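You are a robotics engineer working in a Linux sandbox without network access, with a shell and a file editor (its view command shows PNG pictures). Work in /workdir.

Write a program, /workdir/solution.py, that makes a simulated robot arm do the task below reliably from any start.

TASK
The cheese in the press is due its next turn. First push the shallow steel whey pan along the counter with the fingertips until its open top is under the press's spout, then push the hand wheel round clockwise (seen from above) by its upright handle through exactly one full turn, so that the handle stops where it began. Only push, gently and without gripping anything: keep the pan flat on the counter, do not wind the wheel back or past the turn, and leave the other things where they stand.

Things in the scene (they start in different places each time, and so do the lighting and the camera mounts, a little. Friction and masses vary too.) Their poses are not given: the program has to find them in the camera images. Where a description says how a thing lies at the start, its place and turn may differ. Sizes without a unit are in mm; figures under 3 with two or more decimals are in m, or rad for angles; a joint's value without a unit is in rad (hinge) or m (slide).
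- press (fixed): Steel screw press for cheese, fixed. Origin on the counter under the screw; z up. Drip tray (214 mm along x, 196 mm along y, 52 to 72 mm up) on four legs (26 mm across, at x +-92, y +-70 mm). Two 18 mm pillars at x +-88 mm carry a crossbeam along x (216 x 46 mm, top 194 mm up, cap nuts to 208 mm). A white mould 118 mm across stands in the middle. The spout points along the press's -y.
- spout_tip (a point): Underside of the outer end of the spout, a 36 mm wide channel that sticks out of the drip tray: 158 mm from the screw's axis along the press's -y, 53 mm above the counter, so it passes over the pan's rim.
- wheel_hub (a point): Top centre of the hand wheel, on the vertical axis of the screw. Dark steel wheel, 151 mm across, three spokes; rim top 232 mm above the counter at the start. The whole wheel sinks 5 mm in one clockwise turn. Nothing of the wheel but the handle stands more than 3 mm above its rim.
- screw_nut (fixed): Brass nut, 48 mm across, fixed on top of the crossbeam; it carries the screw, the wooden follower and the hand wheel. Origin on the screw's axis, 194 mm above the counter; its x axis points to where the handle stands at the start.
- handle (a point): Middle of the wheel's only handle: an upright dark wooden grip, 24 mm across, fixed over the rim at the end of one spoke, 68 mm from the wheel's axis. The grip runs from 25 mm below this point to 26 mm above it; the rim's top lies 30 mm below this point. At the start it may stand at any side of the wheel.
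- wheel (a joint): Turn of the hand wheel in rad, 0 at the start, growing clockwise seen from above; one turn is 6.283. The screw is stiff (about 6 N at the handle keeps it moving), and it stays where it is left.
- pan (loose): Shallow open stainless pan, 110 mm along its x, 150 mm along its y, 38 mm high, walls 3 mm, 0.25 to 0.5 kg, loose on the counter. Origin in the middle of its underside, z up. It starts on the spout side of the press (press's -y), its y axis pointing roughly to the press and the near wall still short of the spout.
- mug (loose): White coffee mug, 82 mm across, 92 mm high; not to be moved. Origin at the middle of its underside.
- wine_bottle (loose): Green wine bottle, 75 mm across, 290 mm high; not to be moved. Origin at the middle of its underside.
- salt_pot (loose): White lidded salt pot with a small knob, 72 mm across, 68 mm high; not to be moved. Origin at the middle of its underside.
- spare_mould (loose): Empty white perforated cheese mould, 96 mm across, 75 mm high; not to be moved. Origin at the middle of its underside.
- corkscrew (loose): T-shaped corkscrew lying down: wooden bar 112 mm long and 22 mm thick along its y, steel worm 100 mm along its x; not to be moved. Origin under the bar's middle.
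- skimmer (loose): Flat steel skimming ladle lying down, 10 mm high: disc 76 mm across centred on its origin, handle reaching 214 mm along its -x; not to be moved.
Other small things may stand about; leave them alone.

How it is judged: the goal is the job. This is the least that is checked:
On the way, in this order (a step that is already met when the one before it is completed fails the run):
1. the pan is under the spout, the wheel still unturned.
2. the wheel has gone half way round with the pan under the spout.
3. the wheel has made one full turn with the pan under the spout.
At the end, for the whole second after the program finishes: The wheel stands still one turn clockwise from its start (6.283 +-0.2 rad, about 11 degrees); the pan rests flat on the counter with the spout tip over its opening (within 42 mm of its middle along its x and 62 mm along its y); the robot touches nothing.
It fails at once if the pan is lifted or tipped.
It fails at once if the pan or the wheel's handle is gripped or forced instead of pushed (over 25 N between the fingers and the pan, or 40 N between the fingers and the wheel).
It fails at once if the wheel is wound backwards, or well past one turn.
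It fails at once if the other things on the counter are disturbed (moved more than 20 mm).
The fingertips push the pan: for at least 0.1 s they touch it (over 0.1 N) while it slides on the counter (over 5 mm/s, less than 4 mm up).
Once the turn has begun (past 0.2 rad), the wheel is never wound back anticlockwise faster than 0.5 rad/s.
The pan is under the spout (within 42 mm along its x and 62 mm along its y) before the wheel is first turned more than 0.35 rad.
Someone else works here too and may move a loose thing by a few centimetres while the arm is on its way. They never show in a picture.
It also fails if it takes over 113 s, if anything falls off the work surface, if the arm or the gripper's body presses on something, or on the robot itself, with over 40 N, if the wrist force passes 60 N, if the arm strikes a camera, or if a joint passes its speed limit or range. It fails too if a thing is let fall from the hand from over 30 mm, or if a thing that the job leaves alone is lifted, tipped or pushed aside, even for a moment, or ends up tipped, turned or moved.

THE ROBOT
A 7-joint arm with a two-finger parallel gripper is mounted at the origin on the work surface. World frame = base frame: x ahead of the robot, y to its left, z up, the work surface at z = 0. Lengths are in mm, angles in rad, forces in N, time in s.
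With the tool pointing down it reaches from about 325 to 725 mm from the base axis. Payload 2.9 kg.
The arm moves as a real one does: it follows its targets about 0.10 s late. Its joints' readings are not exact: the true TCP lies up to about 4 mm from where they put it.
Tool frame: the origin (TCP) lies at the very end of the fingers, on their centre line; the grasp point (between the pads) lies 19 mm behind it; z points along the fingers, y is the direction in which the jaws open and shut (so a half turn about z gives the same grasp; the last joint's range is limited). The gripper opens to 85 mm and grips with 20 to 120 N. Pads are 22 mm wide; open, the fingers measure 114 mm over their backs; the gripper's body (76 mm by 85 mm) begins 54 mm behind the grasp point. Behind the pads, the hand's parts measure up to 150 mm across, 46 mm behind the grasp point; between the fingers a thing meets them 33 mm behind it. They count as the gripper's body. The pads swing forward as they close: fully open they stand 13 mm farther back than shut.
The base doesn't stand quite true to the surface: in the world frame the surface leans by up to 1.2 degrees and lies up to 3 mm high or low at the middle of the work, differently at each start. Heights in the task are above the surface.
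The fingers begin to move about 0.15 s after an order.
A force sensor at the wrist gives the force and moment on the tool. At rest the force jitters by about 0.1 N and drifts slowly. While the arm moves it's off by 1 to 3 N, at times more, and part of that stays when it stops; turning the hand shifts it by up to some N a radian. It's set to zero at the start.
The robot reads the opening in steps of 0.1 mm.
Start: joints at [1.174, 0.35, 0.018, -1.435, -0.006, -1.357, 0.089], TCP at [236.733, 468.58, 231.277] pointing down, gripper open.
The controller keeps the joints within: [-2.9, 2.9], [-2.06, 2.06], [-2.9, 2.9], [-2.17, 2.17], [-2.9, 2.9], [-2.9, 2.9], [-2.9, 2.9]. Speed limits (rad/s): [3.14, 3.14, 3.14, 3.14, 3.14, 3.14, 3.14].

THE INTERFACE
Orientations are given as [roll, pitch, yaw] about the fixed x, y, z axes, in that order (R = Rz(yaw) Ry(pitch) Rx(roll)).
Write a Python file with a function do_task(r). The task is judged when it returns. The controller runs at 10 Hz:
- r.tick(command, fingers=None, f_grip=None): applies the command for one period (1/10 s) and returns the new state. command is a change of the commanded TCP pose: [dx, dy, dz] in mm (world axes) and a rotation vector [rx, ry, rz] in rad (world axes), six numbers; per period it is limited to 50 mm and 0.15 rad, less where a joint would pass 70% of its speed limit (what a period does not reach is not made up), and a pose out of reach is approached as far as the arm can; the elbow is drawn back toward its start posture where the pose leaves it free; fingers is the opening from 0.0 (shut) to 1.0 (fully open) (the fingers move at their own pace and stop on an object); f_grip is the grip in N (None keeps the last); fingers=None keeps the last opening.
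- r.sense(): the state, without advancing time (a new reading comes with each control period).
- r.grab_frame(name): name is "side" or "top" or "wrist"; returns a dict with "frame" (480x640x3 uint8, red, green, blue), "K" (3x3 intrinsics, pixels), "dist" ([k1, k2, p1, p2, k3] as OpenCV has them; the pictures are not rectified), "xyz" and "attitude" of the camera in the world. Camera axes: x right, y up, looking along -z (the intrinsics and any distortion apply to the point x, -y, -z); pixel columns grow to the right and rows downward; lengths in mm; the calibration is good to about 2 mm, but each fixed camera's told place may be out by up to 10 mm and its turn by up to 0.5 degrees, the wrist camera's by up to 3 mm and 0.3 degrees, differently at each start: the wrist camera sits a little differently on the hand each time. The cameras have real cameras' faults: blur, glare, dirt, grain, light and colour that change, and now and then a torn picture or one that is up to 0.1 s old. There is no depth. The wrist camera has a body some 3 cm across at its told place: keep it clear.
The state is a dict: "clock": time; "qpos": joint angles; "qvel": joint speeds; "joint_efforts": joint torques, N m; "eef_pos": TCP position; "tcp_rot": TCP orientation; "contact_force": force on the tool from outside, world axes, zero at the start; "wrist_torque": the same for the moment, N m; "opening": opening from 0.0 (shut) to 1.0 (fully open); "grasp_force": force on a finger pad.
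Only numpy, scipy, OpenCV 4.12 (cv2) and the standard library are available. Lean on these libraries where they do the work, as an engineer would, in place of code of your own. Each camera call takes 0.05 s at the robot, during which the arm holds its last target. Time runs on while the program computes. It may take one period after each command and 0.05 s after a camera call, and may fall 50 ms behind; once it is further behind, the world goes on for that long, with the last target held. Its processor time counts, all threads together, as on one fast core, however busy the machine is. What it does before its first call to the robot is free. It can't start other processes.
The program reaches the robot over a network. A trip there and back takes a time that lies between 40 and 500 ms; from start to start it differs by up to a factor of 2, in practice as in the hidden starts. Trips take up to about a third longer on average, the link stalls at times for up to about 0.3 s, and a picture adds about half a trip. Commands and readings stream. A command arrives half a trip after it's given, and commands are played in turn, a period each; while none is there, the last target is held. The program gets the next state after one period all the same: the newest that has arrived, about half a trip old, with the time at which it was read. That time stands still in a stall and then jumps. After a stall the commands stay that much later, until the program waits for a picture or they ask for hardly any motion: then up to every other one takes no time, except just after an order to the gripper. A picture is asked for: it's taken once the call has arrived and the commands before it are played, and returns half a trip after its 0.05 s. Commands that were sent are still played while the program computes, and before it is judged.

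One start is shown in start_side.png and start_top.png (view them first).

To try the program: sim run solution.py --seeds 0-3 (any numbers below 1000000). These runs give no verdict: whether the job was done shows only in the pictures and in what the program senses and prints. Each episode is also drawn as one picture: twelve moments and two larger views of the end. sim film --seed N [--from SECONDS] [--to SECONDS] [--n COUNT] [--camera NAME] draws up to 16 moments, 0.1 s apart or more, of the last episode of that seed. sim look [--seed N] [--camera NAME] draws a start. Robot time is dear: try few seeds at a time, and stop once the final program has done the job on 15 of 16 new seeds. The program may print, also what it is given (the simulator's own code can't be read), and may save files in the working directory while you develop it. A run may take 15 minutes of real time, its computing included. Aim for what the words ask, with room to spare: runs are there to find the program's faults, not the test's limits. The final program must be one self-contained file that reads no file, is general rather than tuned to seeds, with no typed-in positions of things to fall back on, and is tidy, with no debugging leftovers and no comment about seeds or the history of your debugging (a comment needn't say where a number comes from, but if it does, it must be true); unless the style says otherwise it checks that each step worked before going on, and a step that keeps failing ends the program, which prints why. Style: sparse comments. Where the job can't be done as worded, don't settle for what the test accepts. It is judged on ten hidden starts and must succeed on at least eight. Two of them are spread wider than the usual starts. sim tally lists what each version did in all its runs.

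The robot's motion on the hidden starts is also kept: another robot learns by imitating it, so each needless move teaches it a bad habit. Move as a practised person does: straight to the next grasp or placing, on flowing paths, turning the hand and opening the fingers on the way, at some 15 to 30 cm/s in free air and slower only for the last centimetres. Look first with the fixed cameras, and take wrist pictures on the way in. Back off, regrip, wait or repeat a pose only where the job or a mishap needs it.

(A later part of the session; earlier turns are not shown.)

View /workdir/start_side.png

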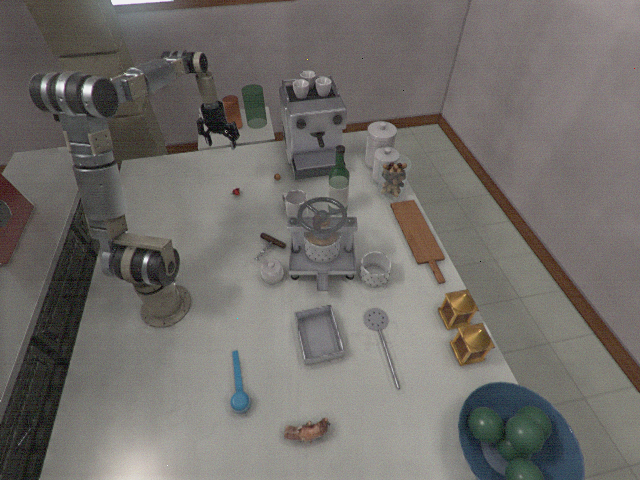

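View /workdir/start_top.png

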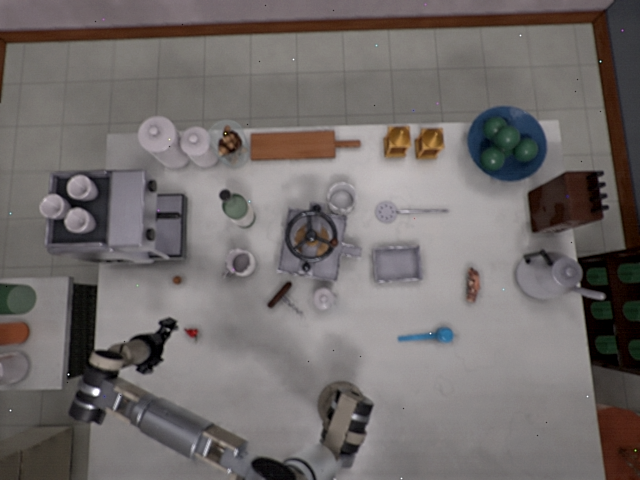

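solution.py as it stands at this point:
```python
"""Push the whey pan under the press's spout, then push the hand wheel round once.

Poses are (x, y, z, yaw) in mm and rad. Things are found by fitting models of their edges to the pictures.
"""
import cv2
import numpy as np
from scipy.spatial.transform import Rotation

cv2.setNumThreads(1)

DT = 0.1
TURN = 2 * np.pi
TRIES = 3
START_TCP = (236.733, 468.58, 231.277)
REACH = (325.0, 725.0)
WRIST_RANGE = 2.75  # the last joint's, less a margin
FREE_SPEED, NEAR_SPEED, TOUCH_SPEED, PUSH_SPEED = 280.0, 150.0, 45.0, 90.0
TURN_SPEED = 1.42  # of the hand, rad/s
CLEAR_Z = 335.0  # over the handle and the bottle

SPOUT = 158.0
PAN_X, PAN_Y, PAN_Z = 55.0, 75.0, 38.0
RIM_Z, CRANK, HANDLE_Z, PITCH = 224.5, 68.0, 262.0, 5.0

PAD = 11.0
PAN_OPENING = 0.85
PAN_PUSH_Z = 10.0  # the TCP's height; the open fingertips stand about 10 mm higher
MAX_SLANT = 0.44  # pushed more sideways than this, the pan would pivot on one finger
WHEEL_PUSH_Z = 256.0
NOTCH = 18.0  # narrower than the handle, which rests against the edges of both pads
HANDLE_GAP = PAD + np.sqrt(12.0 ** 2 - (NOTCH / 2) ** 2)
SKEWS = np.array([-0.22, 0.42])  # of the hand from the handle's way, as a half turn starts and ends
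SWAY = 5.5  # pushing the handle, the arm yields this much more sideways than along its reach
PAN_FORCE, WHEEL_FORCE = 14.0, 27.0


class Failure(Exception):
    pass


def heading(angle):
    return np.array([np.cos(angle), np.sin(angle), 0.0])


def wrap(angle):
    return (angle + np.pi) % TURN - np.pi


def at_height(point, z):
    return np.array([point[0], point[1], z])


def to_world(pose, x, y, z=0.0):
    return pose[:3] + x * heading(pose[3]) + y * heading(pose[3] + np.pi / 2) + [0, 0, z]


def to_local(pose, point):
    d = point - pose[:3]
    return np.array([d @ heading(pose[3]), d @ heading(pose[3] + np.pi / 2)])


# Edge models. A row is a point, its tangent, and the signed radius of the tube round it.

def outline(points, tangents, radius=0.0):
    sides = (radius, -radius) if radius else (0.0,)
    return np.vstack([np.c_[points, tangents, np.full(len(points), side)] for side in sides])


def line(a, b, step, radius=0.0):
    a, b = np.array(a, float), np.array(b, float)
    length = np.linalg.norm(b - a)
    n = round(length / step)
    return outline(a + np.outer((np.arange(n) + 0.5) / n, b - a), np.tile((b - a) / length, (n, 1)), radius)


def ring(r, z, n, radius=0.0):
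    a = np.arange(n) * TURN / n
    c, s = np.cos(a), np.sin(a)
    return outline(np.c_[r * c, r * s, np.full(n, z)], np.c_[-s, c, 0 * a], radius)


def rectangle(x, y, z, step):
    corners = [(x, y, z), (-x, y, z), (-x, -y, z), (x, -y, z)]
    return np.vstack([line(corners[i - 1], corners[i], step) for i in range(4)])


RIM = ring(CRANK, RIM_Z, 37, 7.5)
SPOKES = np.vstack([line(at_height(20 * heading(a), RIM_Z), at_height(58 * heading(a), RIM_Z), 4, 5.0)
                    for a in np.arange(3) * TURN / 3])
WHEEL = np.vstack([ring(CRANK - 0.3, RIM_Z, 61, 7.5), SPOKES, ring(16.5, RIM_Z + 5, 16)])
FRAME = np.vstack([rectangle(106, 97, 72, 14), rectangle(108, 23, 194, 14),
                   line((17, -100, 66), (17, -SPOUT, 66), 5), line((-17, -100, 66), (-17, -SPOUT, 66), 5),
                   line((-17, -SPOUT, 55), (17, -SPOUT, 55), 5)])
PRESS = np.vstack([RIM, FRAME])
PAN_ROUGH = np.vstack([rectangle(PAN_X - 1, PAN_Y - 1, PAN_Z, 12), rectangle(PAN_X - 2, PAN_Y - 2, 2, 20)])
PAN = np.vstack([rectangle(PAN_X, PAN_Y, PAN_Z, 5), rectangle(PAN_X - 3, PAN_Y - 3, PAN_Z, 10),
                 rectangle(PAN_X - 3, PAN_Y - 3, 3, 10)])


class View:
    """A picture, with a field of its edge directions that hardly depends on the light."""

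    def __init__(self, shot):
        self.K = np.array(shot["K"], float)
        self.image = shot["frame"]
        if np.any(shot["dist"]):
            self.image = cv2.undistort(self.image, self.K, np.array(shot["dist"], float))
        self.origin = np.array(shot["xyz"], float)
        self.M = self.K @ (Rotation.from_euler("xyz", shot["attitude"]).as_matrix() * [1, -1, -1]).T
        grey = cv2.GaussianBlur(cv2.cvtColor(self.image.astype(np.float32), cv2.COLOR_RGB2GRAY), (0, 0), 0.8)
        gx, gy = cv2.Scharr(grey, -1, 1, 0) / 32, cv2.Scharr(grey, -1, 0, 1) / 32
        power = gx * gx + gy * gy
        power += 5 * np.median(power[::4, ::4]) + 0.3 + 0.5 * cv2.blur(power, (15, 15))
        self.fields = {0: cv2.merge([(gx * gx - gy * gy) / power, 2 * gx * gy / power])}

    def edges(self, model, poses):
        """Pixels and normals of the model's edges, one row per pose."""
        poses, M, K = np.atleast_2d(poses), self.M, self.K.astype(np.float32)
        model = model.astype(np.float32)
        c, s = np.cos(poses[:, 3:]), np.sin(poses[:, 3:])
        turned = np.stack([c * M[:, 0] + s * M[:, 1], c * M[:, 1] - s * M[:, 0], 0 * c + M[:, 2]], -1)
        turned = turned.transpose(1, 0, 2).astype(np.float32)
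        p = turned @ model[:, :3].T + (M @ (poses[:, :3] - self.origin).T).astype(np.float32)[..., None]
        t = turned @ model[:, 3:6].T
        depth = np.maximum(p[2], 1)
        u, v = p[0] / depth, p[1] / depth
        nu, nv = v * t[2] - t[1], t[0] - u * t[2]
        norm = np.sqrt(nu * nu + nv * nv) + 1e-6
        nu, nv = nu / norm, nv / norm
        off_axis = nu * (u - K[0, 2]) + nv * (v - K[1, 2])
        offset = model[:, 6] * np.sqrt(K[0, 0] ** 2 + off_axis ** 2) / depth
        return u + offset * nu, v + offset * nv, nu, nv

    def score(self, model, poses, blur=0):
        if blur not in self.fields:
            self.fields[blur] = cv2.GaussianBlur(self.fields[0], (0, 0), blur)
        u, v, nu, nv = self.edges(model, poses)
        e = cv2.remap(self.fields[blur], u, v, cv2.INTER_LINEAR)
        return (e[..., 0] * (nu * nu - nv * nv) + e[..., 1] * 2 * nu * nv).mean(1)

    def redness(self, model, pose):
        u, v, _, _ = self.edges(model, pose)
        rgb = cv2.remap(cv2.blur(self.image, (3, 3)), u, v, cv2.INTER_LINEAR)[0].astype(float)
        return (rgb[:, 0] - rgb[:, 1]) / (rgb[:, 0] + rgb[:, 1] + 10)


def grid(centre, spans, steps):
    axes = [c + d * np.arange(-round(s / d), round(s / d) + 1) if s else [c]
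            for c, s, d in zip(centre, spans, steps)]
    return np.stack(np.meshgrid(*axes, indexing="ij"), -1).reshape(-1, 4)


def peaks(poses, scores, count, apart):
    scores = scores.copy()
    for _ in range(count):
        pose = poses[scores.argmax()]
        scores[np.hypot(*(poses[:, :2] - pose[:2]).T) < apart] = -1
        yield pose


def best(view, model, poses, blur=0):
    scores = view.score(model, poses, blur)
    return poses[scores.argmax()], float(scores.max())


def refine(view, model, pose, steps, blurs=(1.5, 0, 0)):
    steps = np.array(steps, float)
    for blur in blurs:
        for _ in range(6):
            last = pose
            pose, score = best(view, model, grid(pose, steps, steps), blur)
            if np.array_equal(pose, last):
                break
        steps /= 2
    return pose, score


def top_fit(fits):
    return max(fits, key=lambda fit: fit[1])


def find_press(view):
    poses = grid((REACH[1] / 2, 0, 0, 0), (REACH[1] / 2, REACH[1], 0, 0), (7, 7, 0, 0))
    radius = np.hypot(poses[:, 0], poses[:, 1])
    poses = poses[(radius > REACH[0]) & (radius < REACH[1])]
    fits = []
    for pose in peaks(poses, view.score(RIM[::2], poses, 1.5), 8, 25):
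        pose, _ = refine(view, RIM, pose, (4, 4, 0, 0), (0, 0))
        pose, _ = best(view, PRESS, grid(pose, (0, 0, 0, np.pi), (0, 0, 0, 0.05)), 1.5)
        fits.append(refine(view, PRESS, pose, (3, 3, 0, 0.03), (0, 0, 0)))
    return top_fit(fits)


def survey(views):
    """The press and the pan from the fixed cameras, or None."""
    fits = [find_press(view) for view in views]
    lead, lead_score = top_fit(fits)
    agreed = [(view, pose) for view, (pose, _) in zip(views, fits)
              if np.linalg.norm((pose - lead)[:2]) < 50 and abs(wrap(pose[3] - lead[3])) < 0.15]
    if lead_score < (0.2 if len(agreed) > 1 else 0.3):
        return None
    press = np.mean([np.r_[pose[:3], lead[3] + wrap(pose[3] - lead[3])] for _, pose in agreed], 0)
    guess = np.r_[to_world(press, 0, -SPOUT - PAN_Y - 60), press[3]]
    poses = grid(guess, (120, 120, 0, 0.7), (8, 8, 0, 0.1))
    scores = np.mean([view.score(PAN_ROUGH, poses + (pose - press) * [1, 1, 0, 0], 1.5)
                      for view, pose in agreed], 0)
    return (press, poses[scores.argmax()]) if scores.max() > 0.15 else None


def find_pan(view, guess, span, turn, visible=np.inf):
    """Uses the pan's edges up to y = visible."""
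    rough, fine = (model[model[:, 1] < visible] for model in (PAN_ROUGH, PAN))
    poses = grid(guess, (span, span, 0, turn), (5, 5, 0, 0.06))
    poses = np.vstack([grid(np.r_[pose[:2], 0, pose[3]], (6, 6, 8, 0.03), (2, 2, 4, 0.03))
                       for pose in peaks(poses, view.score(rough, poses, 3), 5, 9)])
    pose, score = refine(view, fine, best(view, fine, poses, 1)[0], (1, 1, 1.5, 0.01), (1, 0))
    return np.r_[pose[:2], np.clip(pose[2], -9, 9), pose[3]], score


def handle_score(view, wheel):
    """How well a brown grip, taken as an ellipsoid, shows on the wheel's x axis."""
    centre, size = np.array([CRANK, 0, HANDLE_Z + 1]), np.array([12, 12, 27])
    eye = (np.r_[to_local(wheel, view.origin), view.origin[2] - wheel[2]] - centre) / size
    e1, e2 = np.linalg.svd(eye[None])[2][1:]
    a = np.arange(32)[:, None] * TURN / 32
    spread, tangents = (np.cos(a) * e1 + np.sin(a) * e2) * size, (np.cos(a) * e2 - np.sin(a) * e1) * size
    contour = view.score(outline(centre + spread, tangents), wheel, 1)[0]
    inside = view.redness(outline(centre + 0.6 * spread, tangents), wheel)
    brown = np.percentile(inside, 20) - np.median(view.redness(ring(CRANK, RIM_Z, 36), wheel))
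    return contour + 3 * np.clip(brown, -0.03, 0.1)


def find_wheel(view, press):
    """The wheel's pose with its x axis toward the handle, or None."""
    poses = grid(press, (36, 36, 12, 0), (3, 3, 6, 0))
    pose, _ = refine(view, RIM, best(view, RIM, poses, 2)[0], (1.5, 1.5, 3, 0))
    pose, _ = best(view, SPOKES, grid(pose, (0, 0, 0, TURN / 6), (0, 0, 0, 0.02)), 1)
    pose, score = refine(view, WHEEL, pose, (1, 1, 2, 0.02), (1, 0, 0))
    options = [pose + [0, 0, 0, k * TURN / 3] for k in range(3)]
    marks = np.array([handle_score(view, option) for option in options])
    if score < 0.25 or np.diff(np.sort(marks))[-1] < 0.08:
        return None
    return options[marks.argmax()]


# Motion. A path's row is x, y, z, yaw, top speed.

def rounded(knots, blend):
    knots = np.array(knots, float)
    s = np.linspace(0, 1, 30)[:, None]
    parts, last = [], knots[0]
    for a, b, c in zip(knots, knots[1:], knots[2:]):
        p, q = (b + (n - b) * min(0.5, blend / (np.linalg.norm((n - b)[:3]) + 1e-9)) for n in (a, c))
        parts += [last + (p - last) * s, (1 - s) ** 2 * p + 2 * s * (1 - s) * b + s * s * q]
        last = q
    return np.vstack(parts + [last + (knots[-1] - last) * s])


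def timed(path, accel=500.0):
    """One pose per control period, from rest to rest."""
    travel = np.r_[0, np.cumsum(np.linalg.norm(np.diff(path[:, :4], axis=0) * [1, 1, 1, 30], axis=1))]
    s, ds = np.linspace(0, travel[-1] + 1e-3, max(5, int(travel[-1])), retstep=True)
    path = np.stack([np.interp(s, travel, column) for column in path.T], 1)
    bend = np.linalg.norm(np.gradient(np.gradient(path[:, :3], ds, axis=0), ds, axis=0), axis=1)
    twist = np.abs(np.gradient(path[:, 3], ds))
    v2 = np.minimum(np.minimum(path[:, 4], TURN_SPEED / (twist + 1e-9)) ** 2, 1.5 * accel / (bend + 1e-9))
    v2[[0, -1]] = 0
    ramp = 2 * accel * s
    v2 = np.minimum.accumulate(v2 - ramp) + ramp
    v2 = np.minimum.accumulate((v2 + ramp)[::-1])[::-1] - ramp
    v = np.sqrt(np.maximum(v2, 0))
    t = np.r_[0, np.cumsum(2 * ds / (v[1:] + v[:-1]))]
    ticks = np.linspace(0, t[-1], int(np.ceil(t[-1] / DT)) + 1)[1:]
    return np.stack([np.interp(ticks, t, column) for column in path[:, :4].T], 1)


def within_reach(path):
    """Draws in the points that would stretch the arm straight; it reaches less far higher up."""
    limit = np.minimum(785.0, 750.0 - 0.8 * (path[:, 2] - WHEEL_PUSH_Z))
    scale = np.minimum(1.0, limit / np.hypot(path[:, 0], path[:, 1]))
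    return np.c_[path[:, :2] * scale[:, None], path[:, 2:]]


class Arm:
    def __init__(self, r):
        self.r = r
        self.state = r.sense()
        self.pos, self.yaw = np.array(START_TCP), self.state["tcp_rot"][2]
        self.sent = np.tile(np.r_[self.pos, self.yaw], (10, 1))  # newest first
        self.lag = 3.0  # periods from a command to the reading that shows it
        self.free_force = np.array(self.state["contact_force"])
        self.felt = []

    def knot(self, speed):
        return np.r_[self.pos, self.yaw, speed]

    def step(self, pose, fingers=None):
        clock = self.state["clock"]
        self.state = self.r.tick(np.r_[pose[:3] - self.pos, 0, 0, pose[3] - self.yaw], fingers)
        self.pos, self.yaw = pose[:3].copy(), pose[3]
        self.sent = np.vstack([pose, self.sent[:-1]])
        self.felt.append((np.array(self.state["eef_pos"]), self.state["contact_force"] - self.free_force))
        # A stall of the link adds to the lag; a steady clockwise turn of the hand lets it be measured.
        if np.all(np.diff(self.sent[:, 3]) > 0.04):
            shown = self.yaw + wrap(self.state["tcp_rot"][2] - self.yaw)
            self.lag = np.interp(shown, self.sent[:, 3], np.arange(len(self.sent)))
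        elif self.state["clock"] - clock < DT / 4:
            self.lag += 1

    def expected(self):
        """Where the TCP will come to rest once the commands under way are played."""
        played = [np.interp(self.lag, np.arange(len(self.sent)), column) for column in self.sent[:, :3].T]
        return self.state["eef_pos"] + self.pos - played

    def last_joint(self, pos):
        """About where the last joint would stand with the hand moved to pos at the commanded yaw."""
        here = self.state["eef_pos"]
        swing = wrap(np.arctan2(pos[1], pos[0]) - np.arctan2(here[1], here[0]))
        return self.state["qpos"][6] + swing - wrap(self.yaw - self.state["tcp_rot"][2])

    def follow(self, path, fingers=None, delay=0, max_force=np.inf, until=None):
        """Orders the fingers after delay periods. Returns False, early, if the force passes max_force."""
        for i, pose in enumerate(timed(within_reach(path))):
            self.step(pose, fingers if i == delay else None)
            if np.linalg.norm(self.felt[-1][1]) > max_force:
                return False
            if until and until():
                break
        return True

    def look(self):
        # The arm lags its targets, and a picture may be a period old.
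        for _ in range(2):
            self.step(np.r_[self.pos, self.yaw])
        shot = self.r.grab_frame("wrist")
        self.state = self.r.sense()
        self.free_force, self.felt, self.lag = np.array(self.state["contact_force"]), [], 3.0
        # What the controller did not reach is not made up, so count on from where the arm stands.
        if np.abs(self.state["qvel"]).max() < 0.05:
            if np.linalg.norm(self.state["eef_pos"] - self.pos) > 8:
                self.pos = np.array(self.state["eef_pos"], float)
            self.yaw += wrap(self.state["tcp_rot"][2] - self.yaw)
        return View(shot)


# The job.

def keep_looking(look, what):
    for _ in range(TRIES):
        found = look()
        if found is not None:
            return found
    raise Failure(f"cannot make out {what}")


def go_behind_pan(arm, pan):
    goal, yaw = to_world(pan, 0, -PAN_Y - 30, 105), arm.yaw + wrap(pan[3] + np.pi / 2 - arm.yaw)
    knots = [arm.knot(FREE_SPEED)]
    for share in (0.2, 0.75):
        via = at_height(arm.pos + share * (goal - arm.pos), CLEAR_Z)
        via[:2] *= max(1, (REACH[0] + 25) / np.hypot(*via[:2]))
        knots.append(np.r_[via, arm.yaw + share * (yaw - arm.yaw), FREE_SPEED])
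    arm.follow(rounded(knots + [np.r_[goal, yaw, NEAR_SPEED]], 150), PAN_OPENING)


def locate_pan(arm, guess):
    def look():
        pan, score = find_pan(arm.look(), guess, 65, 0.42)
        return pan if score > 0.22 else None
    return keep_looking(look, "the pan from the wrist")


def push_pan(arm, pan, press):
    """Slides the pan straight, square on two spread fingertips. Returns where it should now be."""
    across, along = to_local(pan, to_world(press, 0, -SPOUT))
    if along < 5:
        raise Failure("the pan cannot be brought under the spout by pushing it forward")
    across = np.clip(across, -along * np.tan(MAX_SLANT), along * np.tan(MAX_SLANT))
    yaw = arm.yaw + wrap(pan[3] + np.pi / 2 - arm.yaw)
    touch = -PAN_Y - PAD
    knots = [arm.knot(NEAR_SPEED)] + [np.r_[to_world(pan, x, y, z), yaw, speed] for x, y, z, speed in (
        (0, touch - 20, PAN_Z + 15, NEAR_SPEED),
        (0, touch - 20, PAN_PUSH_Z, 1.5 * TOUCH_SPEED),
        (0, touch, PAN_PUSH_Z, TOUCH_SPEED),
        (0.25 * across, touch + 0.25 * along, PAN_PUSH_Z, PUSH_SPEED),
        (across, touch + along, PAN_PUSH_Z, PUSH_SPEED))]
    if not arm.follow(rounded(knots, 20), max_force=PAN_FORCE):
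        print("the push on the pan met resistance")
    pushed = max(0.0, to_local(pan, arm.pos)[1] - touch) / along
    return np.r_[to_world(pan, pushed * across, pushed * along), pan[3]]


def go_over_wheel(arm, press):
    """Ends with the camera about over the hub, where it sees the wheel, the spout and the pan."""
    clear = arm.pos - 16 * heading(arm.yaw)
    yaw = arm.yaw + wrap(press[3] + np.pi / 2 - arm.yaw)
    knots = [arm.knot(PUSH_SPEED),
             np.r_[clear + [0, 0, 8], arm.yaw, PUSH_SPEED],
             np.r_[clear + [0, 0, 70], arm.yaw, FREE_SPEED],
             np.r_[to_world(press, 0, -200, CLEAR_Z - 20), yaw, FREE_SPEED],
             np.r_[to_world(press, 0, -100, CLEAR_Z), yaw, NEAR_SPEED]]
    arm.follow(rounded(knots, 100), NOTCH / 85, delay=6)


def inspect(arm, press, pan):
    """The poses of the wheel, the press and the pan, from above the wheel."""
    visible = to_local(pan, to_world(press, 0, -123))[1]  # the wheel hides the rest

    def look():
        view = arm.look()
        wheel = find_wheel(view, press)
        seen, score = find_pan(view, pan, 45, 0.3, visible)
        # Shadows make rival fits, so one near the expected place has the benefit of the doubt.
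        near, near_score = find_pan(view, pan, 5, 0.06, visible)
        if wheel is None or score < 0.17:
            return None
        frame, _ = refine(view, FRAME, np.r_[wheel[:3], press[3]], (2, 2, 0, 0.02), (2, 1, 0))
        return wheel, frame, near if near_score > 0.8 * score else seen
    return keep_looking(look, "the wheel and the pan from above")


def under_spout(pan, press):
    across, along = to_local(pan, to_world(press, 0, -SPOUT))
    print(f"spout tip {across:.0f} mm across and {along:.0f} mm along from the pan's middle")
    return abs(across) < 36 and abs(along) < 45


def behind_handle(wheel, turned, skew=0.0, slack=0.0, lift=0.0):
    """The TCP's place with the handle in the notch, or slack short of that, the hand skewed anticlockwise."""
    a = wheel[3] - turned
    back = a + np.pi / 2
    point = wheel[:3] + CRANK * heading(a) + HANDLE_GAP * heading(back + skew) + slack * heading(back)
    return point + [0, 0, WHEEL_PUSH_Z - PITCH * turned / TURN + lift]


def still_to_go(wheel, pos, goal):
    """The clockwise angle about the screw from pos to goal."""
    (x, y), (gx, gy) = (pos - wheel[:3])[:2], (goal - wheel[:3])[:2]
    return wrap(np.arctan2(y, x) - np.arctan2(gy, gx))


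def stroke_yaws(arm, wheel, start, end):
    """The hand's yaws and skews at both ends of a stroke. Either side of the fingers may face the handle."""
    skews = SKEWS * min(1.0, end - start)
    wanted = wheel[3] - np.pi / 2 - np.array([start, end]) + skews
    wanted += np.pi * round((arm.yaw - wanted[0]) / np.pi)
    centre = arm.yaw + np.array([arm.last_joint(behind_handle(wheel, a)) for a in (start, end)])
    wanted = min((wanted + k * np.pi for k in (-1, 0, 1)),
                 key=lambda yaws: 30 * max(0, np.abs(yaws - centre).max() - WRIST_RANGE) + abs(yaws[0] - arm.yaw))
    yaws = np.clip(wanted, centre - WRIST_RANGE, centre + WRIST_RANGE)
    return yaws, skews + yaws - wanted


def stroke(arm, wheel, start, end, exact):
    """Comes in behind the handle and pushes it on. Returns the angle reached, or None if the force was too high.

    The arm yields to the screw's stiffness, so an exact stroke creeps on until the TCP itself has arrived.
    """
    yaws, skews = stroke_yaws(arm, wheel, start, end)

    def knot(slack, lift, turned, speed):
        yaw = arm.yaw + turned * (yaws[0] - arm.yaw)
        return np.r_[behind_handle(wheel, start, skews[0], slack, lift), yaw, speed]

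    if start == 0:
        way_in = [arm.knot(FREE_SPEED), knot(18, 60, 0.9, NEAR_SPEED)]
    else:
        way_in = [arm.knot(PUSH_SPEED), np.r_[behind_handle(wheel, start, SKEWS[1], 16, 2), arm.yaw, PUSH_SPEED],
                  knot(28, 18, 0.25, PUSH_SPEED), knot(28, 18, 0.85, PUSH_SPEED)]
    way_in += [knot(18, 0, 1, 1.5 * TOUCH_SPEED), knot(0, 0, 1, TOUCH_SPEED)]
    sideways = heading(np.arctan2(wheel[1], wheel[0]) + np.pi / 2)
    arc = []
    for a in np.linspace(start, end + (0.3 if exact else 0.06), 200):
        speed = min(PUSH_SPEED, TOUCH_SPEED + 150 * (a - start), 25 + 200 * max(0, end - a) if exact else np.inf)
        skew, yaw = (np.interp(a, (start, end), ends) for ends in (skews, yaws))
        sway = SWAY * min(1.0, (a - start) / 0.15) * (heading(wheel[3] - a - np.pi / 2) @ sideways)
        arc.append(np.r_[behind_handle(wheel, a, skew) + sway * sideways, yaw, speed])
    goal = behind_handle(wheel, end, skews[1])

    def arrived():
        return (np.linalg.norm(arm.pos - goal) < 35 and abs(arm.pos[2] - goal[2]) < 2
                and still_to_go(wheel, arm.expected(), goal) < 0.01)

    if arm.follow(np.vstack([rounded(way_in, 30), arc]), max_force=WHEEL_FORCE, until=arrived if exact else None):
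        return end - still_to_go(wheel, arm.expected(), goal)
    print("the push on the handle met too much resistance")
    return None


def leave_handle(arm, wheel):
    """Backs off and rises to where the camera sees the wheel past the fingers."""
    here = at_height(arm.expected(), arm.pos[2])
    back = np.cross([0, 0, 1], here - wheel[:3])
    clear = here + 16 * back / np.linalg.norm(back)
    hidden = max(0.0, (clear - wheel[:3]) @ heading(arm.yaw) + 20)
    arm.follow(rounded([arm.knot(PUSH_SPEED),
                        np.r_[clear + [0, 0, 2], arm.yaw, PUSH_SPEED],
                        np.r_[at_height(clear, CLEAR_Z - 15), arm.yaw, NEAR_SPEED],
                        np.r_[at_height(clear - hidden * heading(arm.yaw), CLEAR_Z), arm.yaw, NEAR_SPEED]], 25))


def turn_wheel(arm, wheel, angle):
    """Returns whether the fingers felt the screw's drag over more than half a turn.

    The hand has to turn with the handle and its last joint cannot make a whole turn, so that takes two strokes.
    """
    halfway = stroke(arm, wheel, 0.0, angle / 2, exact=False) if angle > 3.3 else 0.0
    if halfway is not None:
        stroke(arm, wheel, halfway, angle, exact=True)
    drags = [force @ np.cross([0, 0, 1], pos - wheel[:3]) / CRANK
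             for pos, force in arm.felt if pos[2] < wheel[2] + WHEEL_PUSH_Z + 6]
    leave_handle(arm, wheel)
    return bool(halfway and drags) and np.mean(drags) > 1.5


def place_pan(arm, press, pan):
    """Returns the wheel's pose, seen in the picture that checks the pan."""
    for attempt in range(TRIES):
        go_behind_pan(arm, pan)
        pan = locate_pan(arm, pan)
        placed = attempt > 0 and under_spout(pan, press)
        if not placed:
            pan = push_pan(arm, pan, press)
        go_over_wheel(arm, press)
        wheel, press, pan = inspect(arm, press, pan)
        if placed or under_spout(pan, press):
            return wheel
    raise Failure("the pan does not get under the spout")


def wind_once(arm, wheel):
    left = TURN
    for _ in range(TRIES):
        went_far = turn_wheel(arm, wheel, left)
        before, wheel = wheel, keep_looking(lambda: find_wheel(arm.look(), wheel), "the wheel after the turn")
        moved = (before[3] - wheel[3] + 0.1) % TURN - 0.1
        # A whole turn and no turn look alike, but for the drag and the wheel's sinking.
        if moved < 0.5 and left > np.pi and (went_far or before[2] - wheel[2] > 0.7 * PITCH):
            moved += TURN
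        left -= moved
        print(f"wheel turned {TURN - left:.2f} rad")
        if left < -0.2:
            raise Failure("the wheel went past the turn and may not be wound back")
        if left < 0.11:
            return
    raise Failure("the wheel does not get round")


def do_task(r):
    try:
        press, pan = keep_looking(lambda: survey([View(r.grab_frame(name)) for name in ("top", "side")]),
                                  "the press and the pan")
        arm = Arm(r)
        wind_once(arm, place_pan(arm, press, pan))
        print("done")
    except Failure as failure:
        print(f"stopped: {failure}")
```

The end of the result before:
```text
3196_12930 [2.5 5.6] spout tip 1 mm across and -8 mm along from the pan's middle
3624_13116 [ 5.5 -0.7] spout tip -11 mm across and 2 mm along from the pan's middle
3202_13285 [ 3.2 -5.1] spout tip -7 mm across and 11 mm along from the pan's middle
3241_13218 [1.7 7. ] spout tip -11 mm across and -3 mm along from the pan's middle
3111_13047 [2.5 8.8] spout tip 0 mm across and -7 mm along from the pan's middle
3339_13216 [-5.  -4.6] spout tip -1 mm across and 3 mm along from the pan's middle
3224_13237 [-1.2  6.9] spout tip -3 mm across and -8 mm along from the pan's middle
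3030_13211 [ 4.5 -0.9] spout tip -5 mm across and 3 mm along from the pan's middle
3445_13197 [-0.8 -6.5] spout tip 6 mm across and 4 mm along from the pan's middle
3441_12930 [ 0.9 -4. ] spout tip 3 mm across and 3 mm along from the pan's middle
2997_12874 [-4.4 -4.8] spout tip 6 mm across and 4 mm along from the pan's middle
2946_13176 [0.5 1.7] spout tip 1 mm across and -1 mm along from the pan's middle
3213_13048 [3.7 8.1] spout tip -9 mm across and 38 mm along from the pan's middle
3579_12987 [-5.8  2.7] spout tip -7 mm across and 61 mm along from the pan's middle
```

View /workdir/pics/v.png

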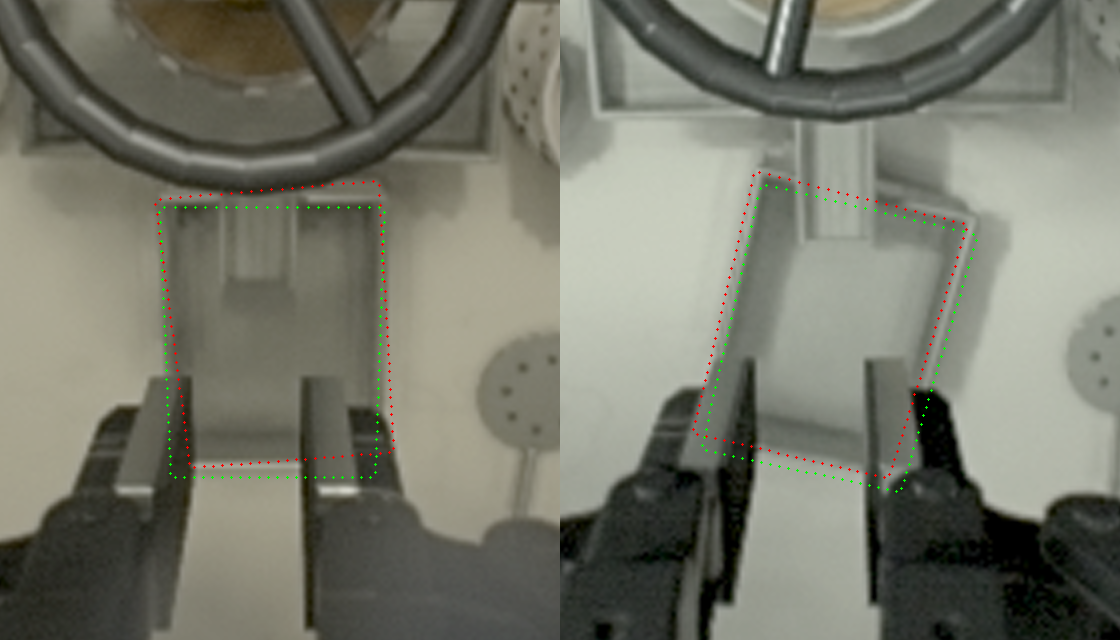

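```bash
cd /workdir; sed -i 's/return abs(across) < 36 and abs(along) < 45/return abs(across) < 35 and abs(along) < 35/' solution.py; sim run solution.py --seeds 100-107 | grep -v printed
```

```text
seed 100: ran (25.38 s, 0.41 s of it while the program computed)
  peaks (forces smoothed over 0.04 s; joint_speed as a share of its limit): {'wrist_N': 15.1, 'joint_speed': 0.44}
    spout tip 5 mm across and 9 mm along from the pan's middle
    wheel turned 6.28 rad
    done
seed 101: ran (24.9 s, 0.42 s of it while the program computed)
  peaks (forces smoothed over 0.04 s; joint_speed as a share of its limit): {'wrist_N': 12.46, 'joint_speed': 0.58}
    spout tip -4 mm across and 1 mm along from the pan's middle
    wheel turned 6.29 rad
    done
seed 102: ran (25.3 s, 0.43 s of it while the program computed)
  peaks (forces smoothed over 0.04 s; joint_speed as a share of its limit): {'wrist_N': 11.49, 'joint_speed': 0.46}
    spout tip -12 mm across and -0 mm along from the pan's middle
    wheel turned 6.26 rad
    done
seed 103: ran (25.4 s, 0.43 s of it while the program computed)
  peaks (forces smoothed over 0.04 s; joint_speed as a share of its limit): {'wrist_N': 16.8, 'joint_speed': 0.51}
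    spout tip -8 mm across and -15 mm along from the pan's middle
    wheel turned 6.34 rad
    done
seed 104: ran (24.54 s, 0.34 s of it while the program computed)
  peaks (forces smoothed over 0.04 s; joint_speed as a share of its limit): {'wrist_N': 17.69, 'joint_speed': 0.63}
    spout tip 4 mm across and -5 mm along from the pan's middle
    wheel turned 6.34 rad
    done
seed 105: ran (24.93 s, 0.38 s of it while the program computed)
  peaks (forces smoothed over 0.04 s; joint_speed as a share of its limit): {'wrist_N': 11.14, 'joint_speed': 0.51}
    spout tip -8 mm across and -3 mm along from the pan's middle
    wheel turned 6.26 rad
    done
seed 106: ran (24.47 s, 0.4 s of it while the program computed)
  peaks (forces smoothed over 0.04 s; joint_speed as a share of its limit): {'wrist_N': 12.17, 'joint_speed': 0.46}
    spout tip 1 mm across and 5 mm along from the pan's middle
    wheel turned 6.26 rad
    done
seed 107: ran (24.66 s, 0.4 s of it while the program computed)
  peaks (forces smoothed over 0.04 s; joint_speed as a share of its limit): {'wrist_N': 10.14, 'joint_speed': 0.49}
    spout tip 5 mm across and -5 mm along from the pan's middle
    wheel turned 6.29 rad
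    done
seed 100 drawn, picture: /workdir/pics/film_50_100.png
seed 101 drawn, picture: /workdir/pics/film_50_101.png
seed 102 drawn, picture: /workdir/pics/film_50_102.png
seed 103 drawn, picture: /workdir/pics/film_50_103.png
seed 104 drawn, picture: /workdir/pics/film_50_104.png
seed 105 drawn, picture: /workdir/pics/film_50_105.png
seed 106 drawn, picture: /workdir/pics/film_50_106.png
seed 107 drawn, picture: /workdir/pics/film_50_107.png
8 run
```

```bash
cd /workdir; sim run solution.py --seeds 108-115 | grep -v -E "printed|drawn"; python3 - <<'E'
import cv2,glob,numpy as np
fs=sorted(glob.glob('pics/film_*_1[01][0-9].png'),key=lambda f:f[-7:])
for n,g in enumerate((fs[:8],fs[8:])):
    T=[]
    for f in g:
        im=cv2.imread(f); c=lambda x,y:cv2.resize(im[y+65:y+215,x+90:x+240],(375,375),interpolation=cv2.INTER_CUBIC)
        T.append(np.hstack([c(0,0),c(900,450),im[675:1050,110:490]]))
    cv2.imwrite(f'pics/m{n}.png',np.vstack([np.hstack(T[i:i+2]) for i in range(0,8,2)]))
E
```

View /workdir/pics/m0.png

View /workdir/pics/m1.png

```text
seed 108: ran (24.1 s, 0.4 s of it while the program computed)
  peaks (forces smoothed over 0.04 s; joint_speed as a share of its limit): {'wrist_N': 18.01, 'joint_speed': 0.51}
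    spout tip -9 mm across and -12 mm along from the pan's middle
    wheel turned 6.30 rad
    done
seed 109: ran (25.33 s, 0.44 s of it while the program computed)
  peaks (forces smoothed over 0.04 s; joint_speed as a share of its limit): {'wrist_N': 20.96, 'joint_speed': 0.46}
    spout tip 3 mm across and -1 mm along from the pan's middle
    wheel turned 6.32 rad
    done
seed 110: ran (24.67 s, 0.17 s of it while the program computed)
  peaks (forces smoothed over 0.04 s; joint_speed as a share of its limit): {'wrist_N': 15.81, 'joint_speed': 0.54}
    spout tip -3 mm across and 5 mm along from the pan's middle
    wheel turned 6.29 rad
    done
seed 111: ran (24.5 s, 0.38 s of it while the program computed)
  peaks (forces smoothed over 0.04 s; joint_speed as a share of its limit): {'wrist_N': 12.16, 'joint_speed': 0.44}
    spout tip -5 mm across and -0 mm along from the pan's middle
    wheel turned 6.30 rad
    done
seed 112: ran (24.62 s, 0.42 s of it while the program computed)
  peaks (forces smoothed over 0.04 s; joint_speed as a share of its limit): {'wrist_N': 12.38, 'joint_speed': 0.55}
    spout tip -4 mm across and 3 mm along from the pan's middle
    wheel turned 6.29 rad
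    done
seed 113: ran (23.89 s, 0.36 s of it while the program computed)
  peaks (forces smoothed over 0.04 s; joint_speed as a share of its limit): {'wrist_N': 17.46, 'joint_speed': 0.59}
    spout tip -7 mm across and 3 mm along from the pan's middle
    wheel turned 6.28 rad
    done
seed 114: ran (25.92 s, 0.41 s of it while the program computed)
  peaks (forces smoothed over 0.04 s; joint_speed as a share of its limit): {'wrist_N': 13.01, 'joint_speed': 0.45}
    spout tip -9 mm across and -9 mm along from the pan's middle
    wheel turned 6.29 rad
    done
seed 115: ran (24.54 s, 0.38 s of it while the program computed)
  peaks (forces smoothed over 0.04 s; joint_speed as a share of its limit): {'wrist_N': 12.56, 'joint_speed': 0.67}
    spout tip -8 mm across and -5 mm along from the pan's middle
    wheel turned 6.28 rad
    done
8 run
```

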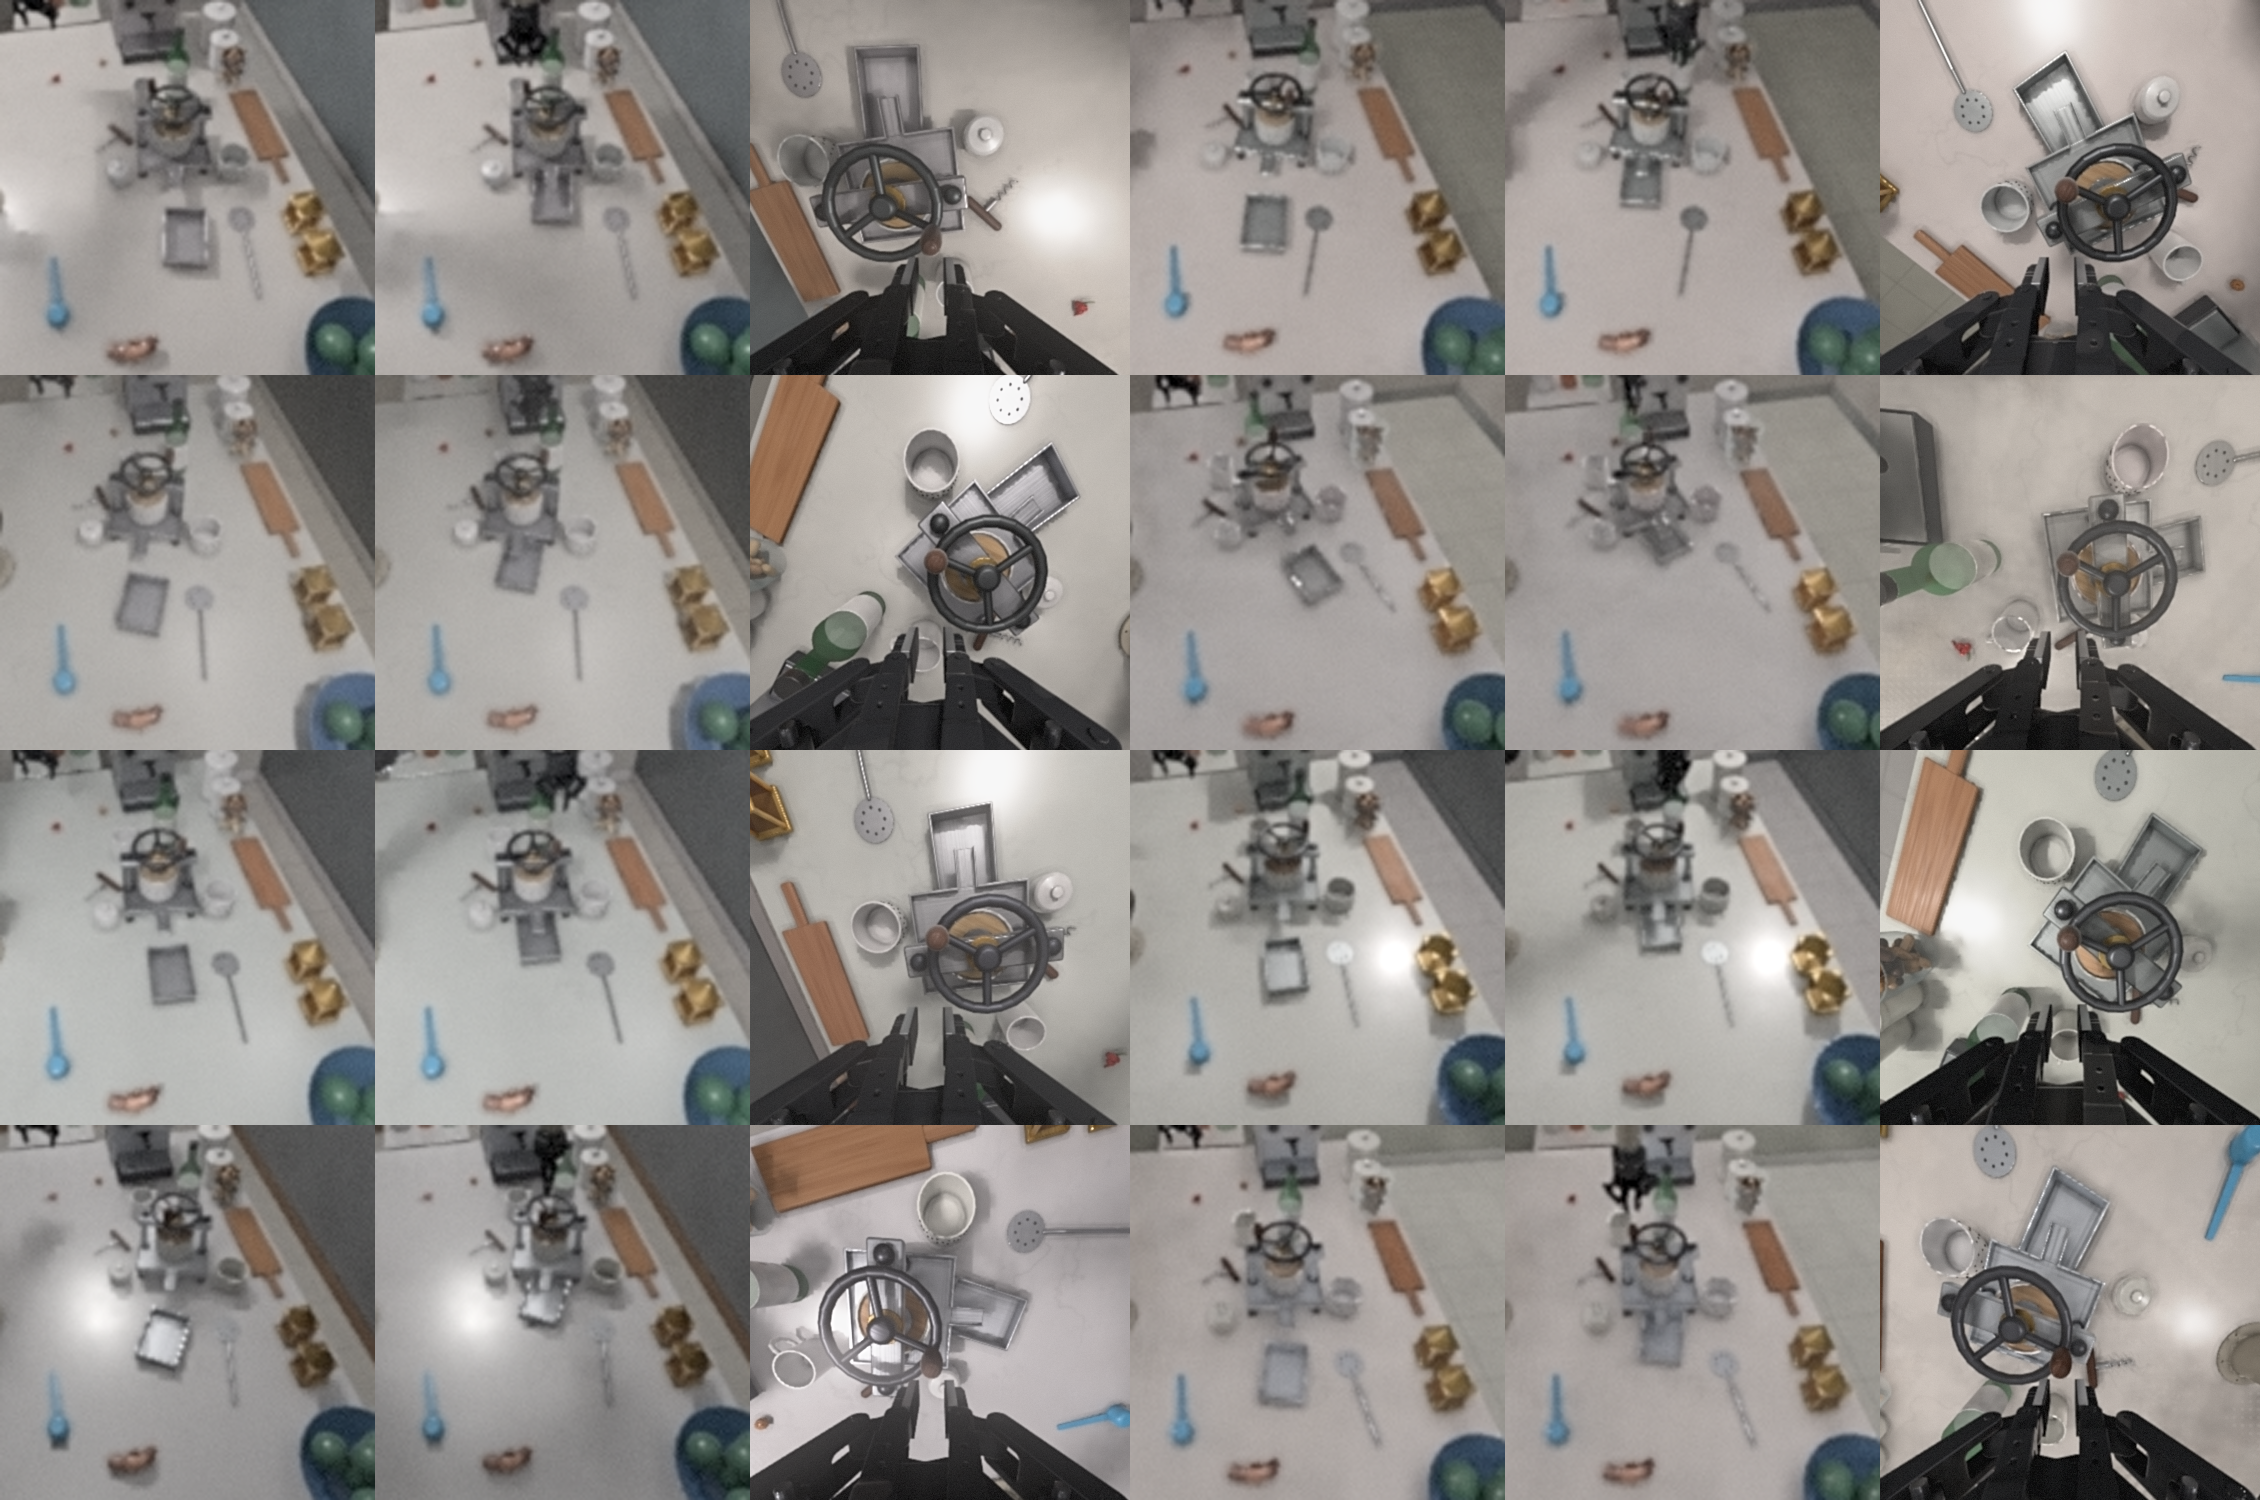

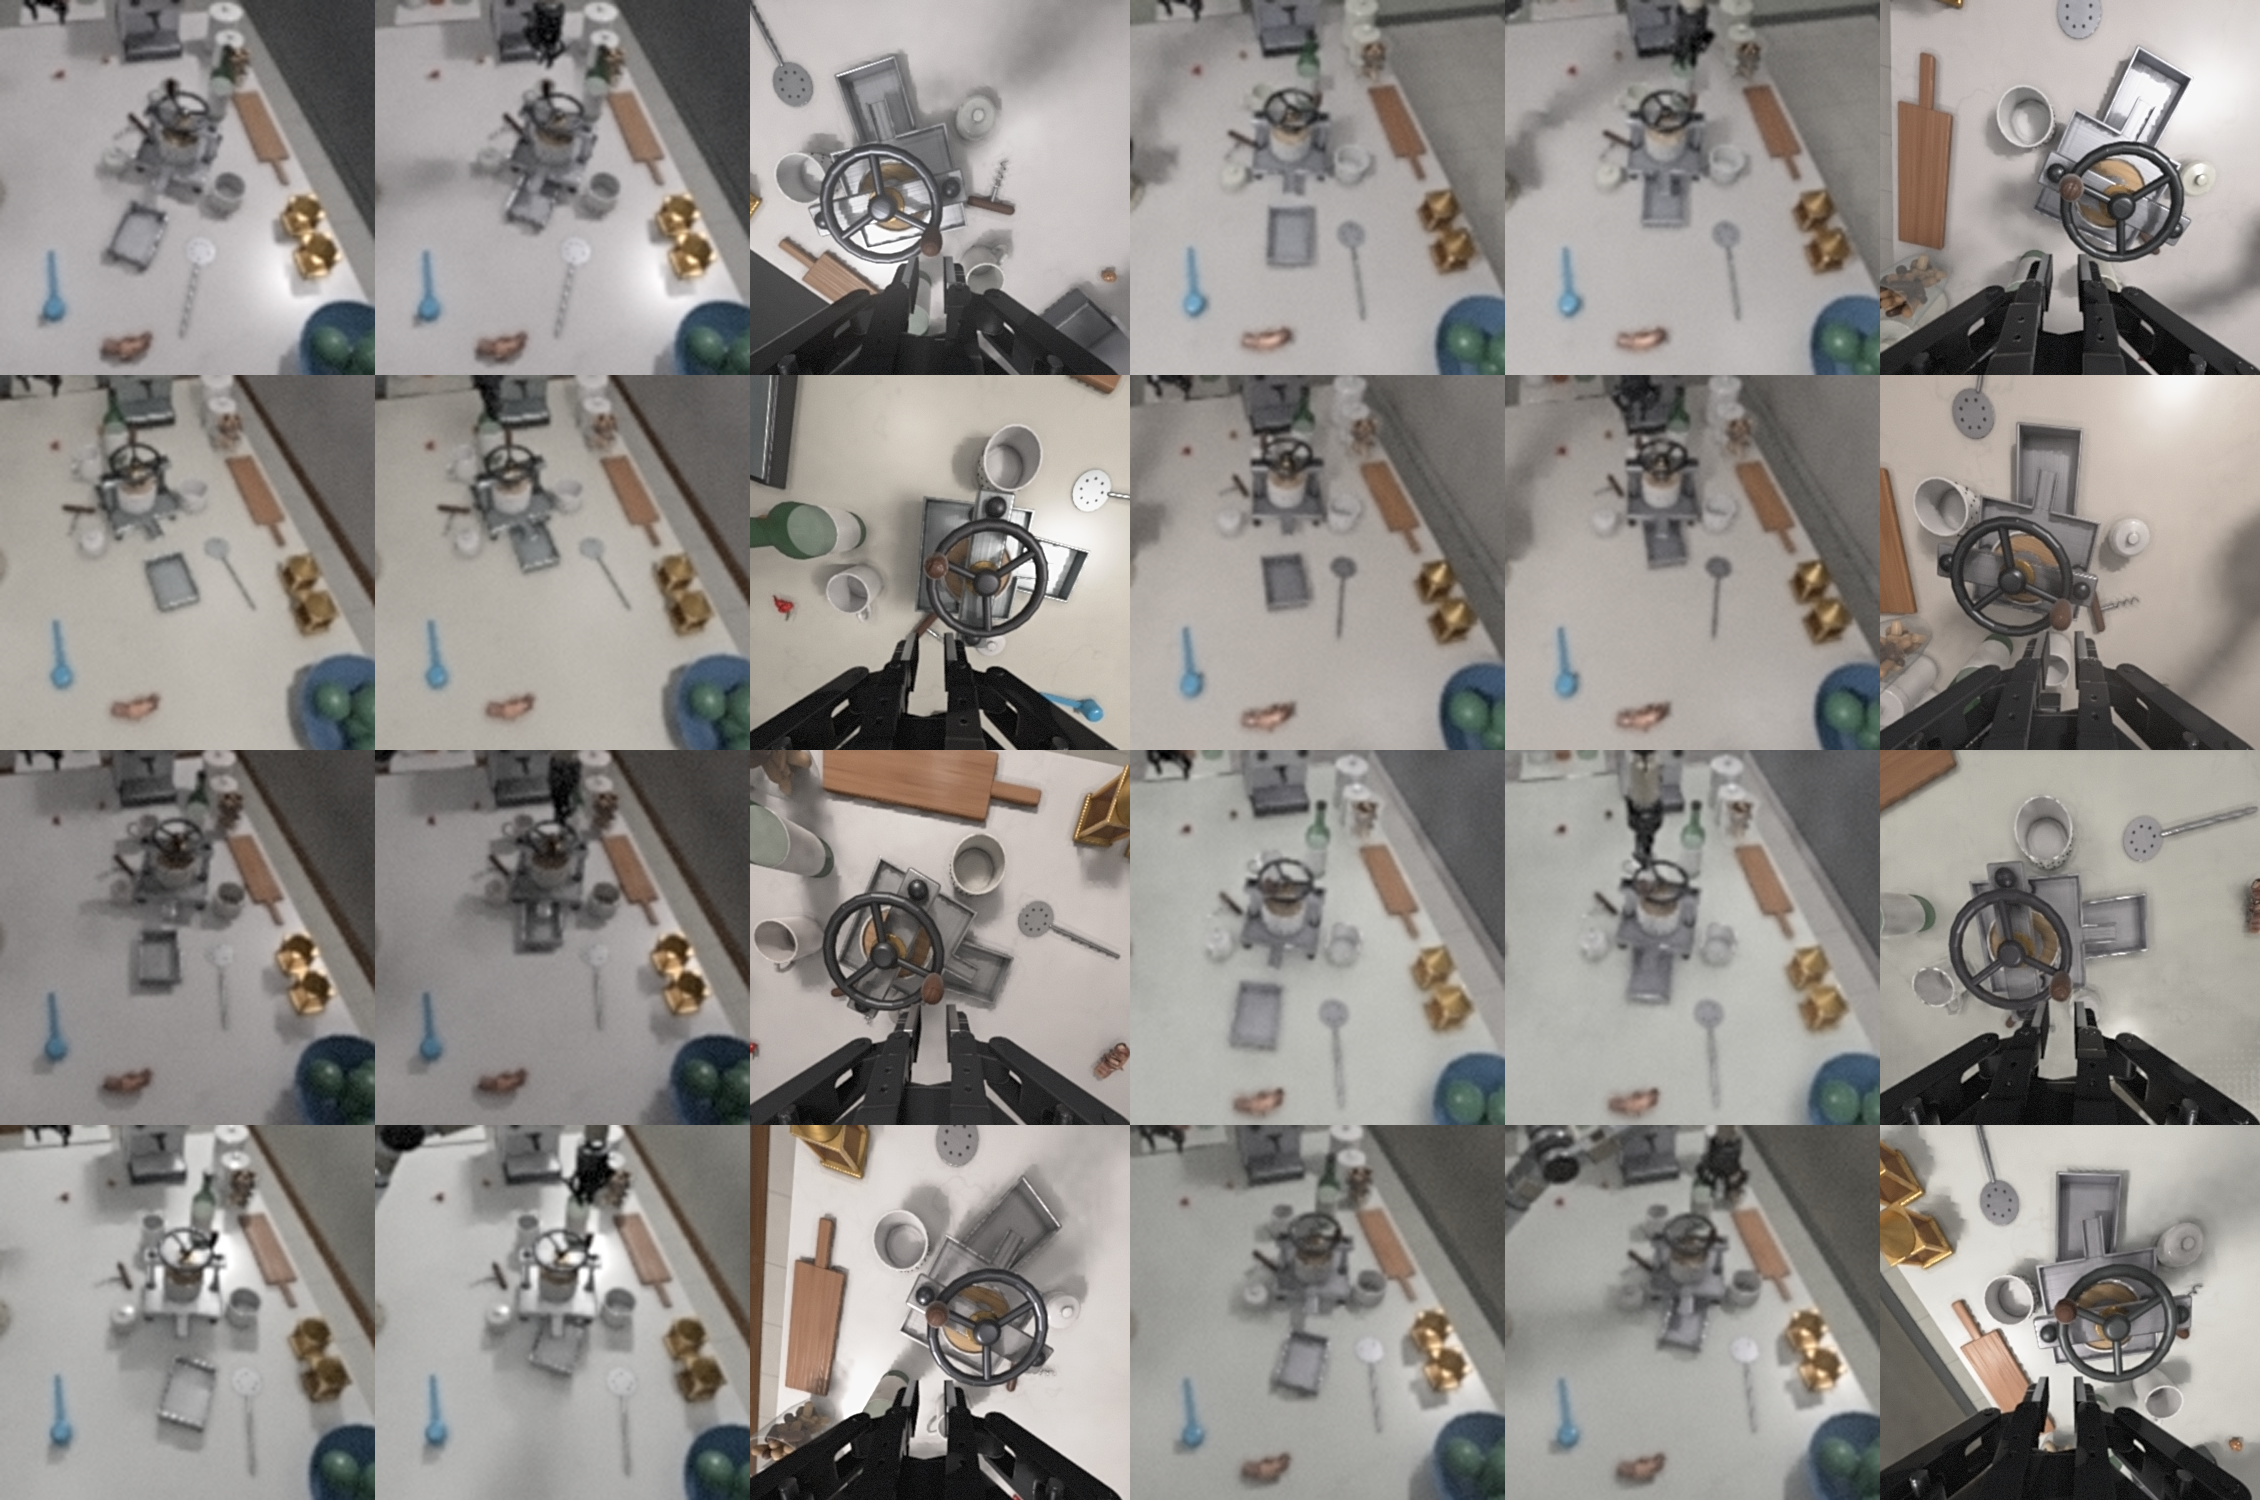

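```bash
cd /workdir; sim tally | tail -20; grep -n -i -E "seed|pickle|open\(|debug" solution.py; wc -l solution.py
```

```text
version 1, dev/grab.py: 2 runs, on seeds 0-1; peak wrist force 1 N, highest fall 0 mm, largest shift of a thing to be left alone 0 mm
version 2, dev/grab.py: 12 runs, on seeds 2-13; peak wrist force 0 N, highest fall 0 mm, largest shift of a thing to be left alone 0 mm
version 3, dev/col.py: 6 runs, on seeds 14-19; peak wrist force 4 N, highest fall 0 mm, largest shift of a thing to be left alone 0 mm
version 4, dev/try.py: 3 runs, on seeds 20-22; peak wrist force 48 N, highest fall 0 mm, largest shift of a thing to be left alone 0 mm
version 5, dev/try.py: 3 runs, on seeds 20-22; peak wrist force 40 N, highest fall 0 mm, largest shift of a thing to be left alone 0 mm
version 6, dev/try.py: 3 runs, on seeds 20-22; peak wrist force 20 N, highest fall 0 mm, largest shift of a thing to be left alone 0 mm
version 7, dev/try.py: 4 runs, on seeds 20,23-25; peak wrist force 21 N, highest fall 0 mm, largest shift of a thing to be left alone 0 mm
version 8, dev/try.py: 7 runs, on seeds 25-31; peak wrist force 21 N, highest fall 0 mm, largest shift of a thing to be left alone 0 mm
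version 9, dev/try.py: 2 runs, on seeds 32-33; peak wrist force 13 N, highest fall 0 mm, largest shift of a thing to be left alone 0 mm
version 10, solution.py as it stands: 16 runs, on seeds 100-115; peak wrist force 21 N, highest fall 0 mm, largest shift of a thing to be left alone 0 mm
557 solution.py
```

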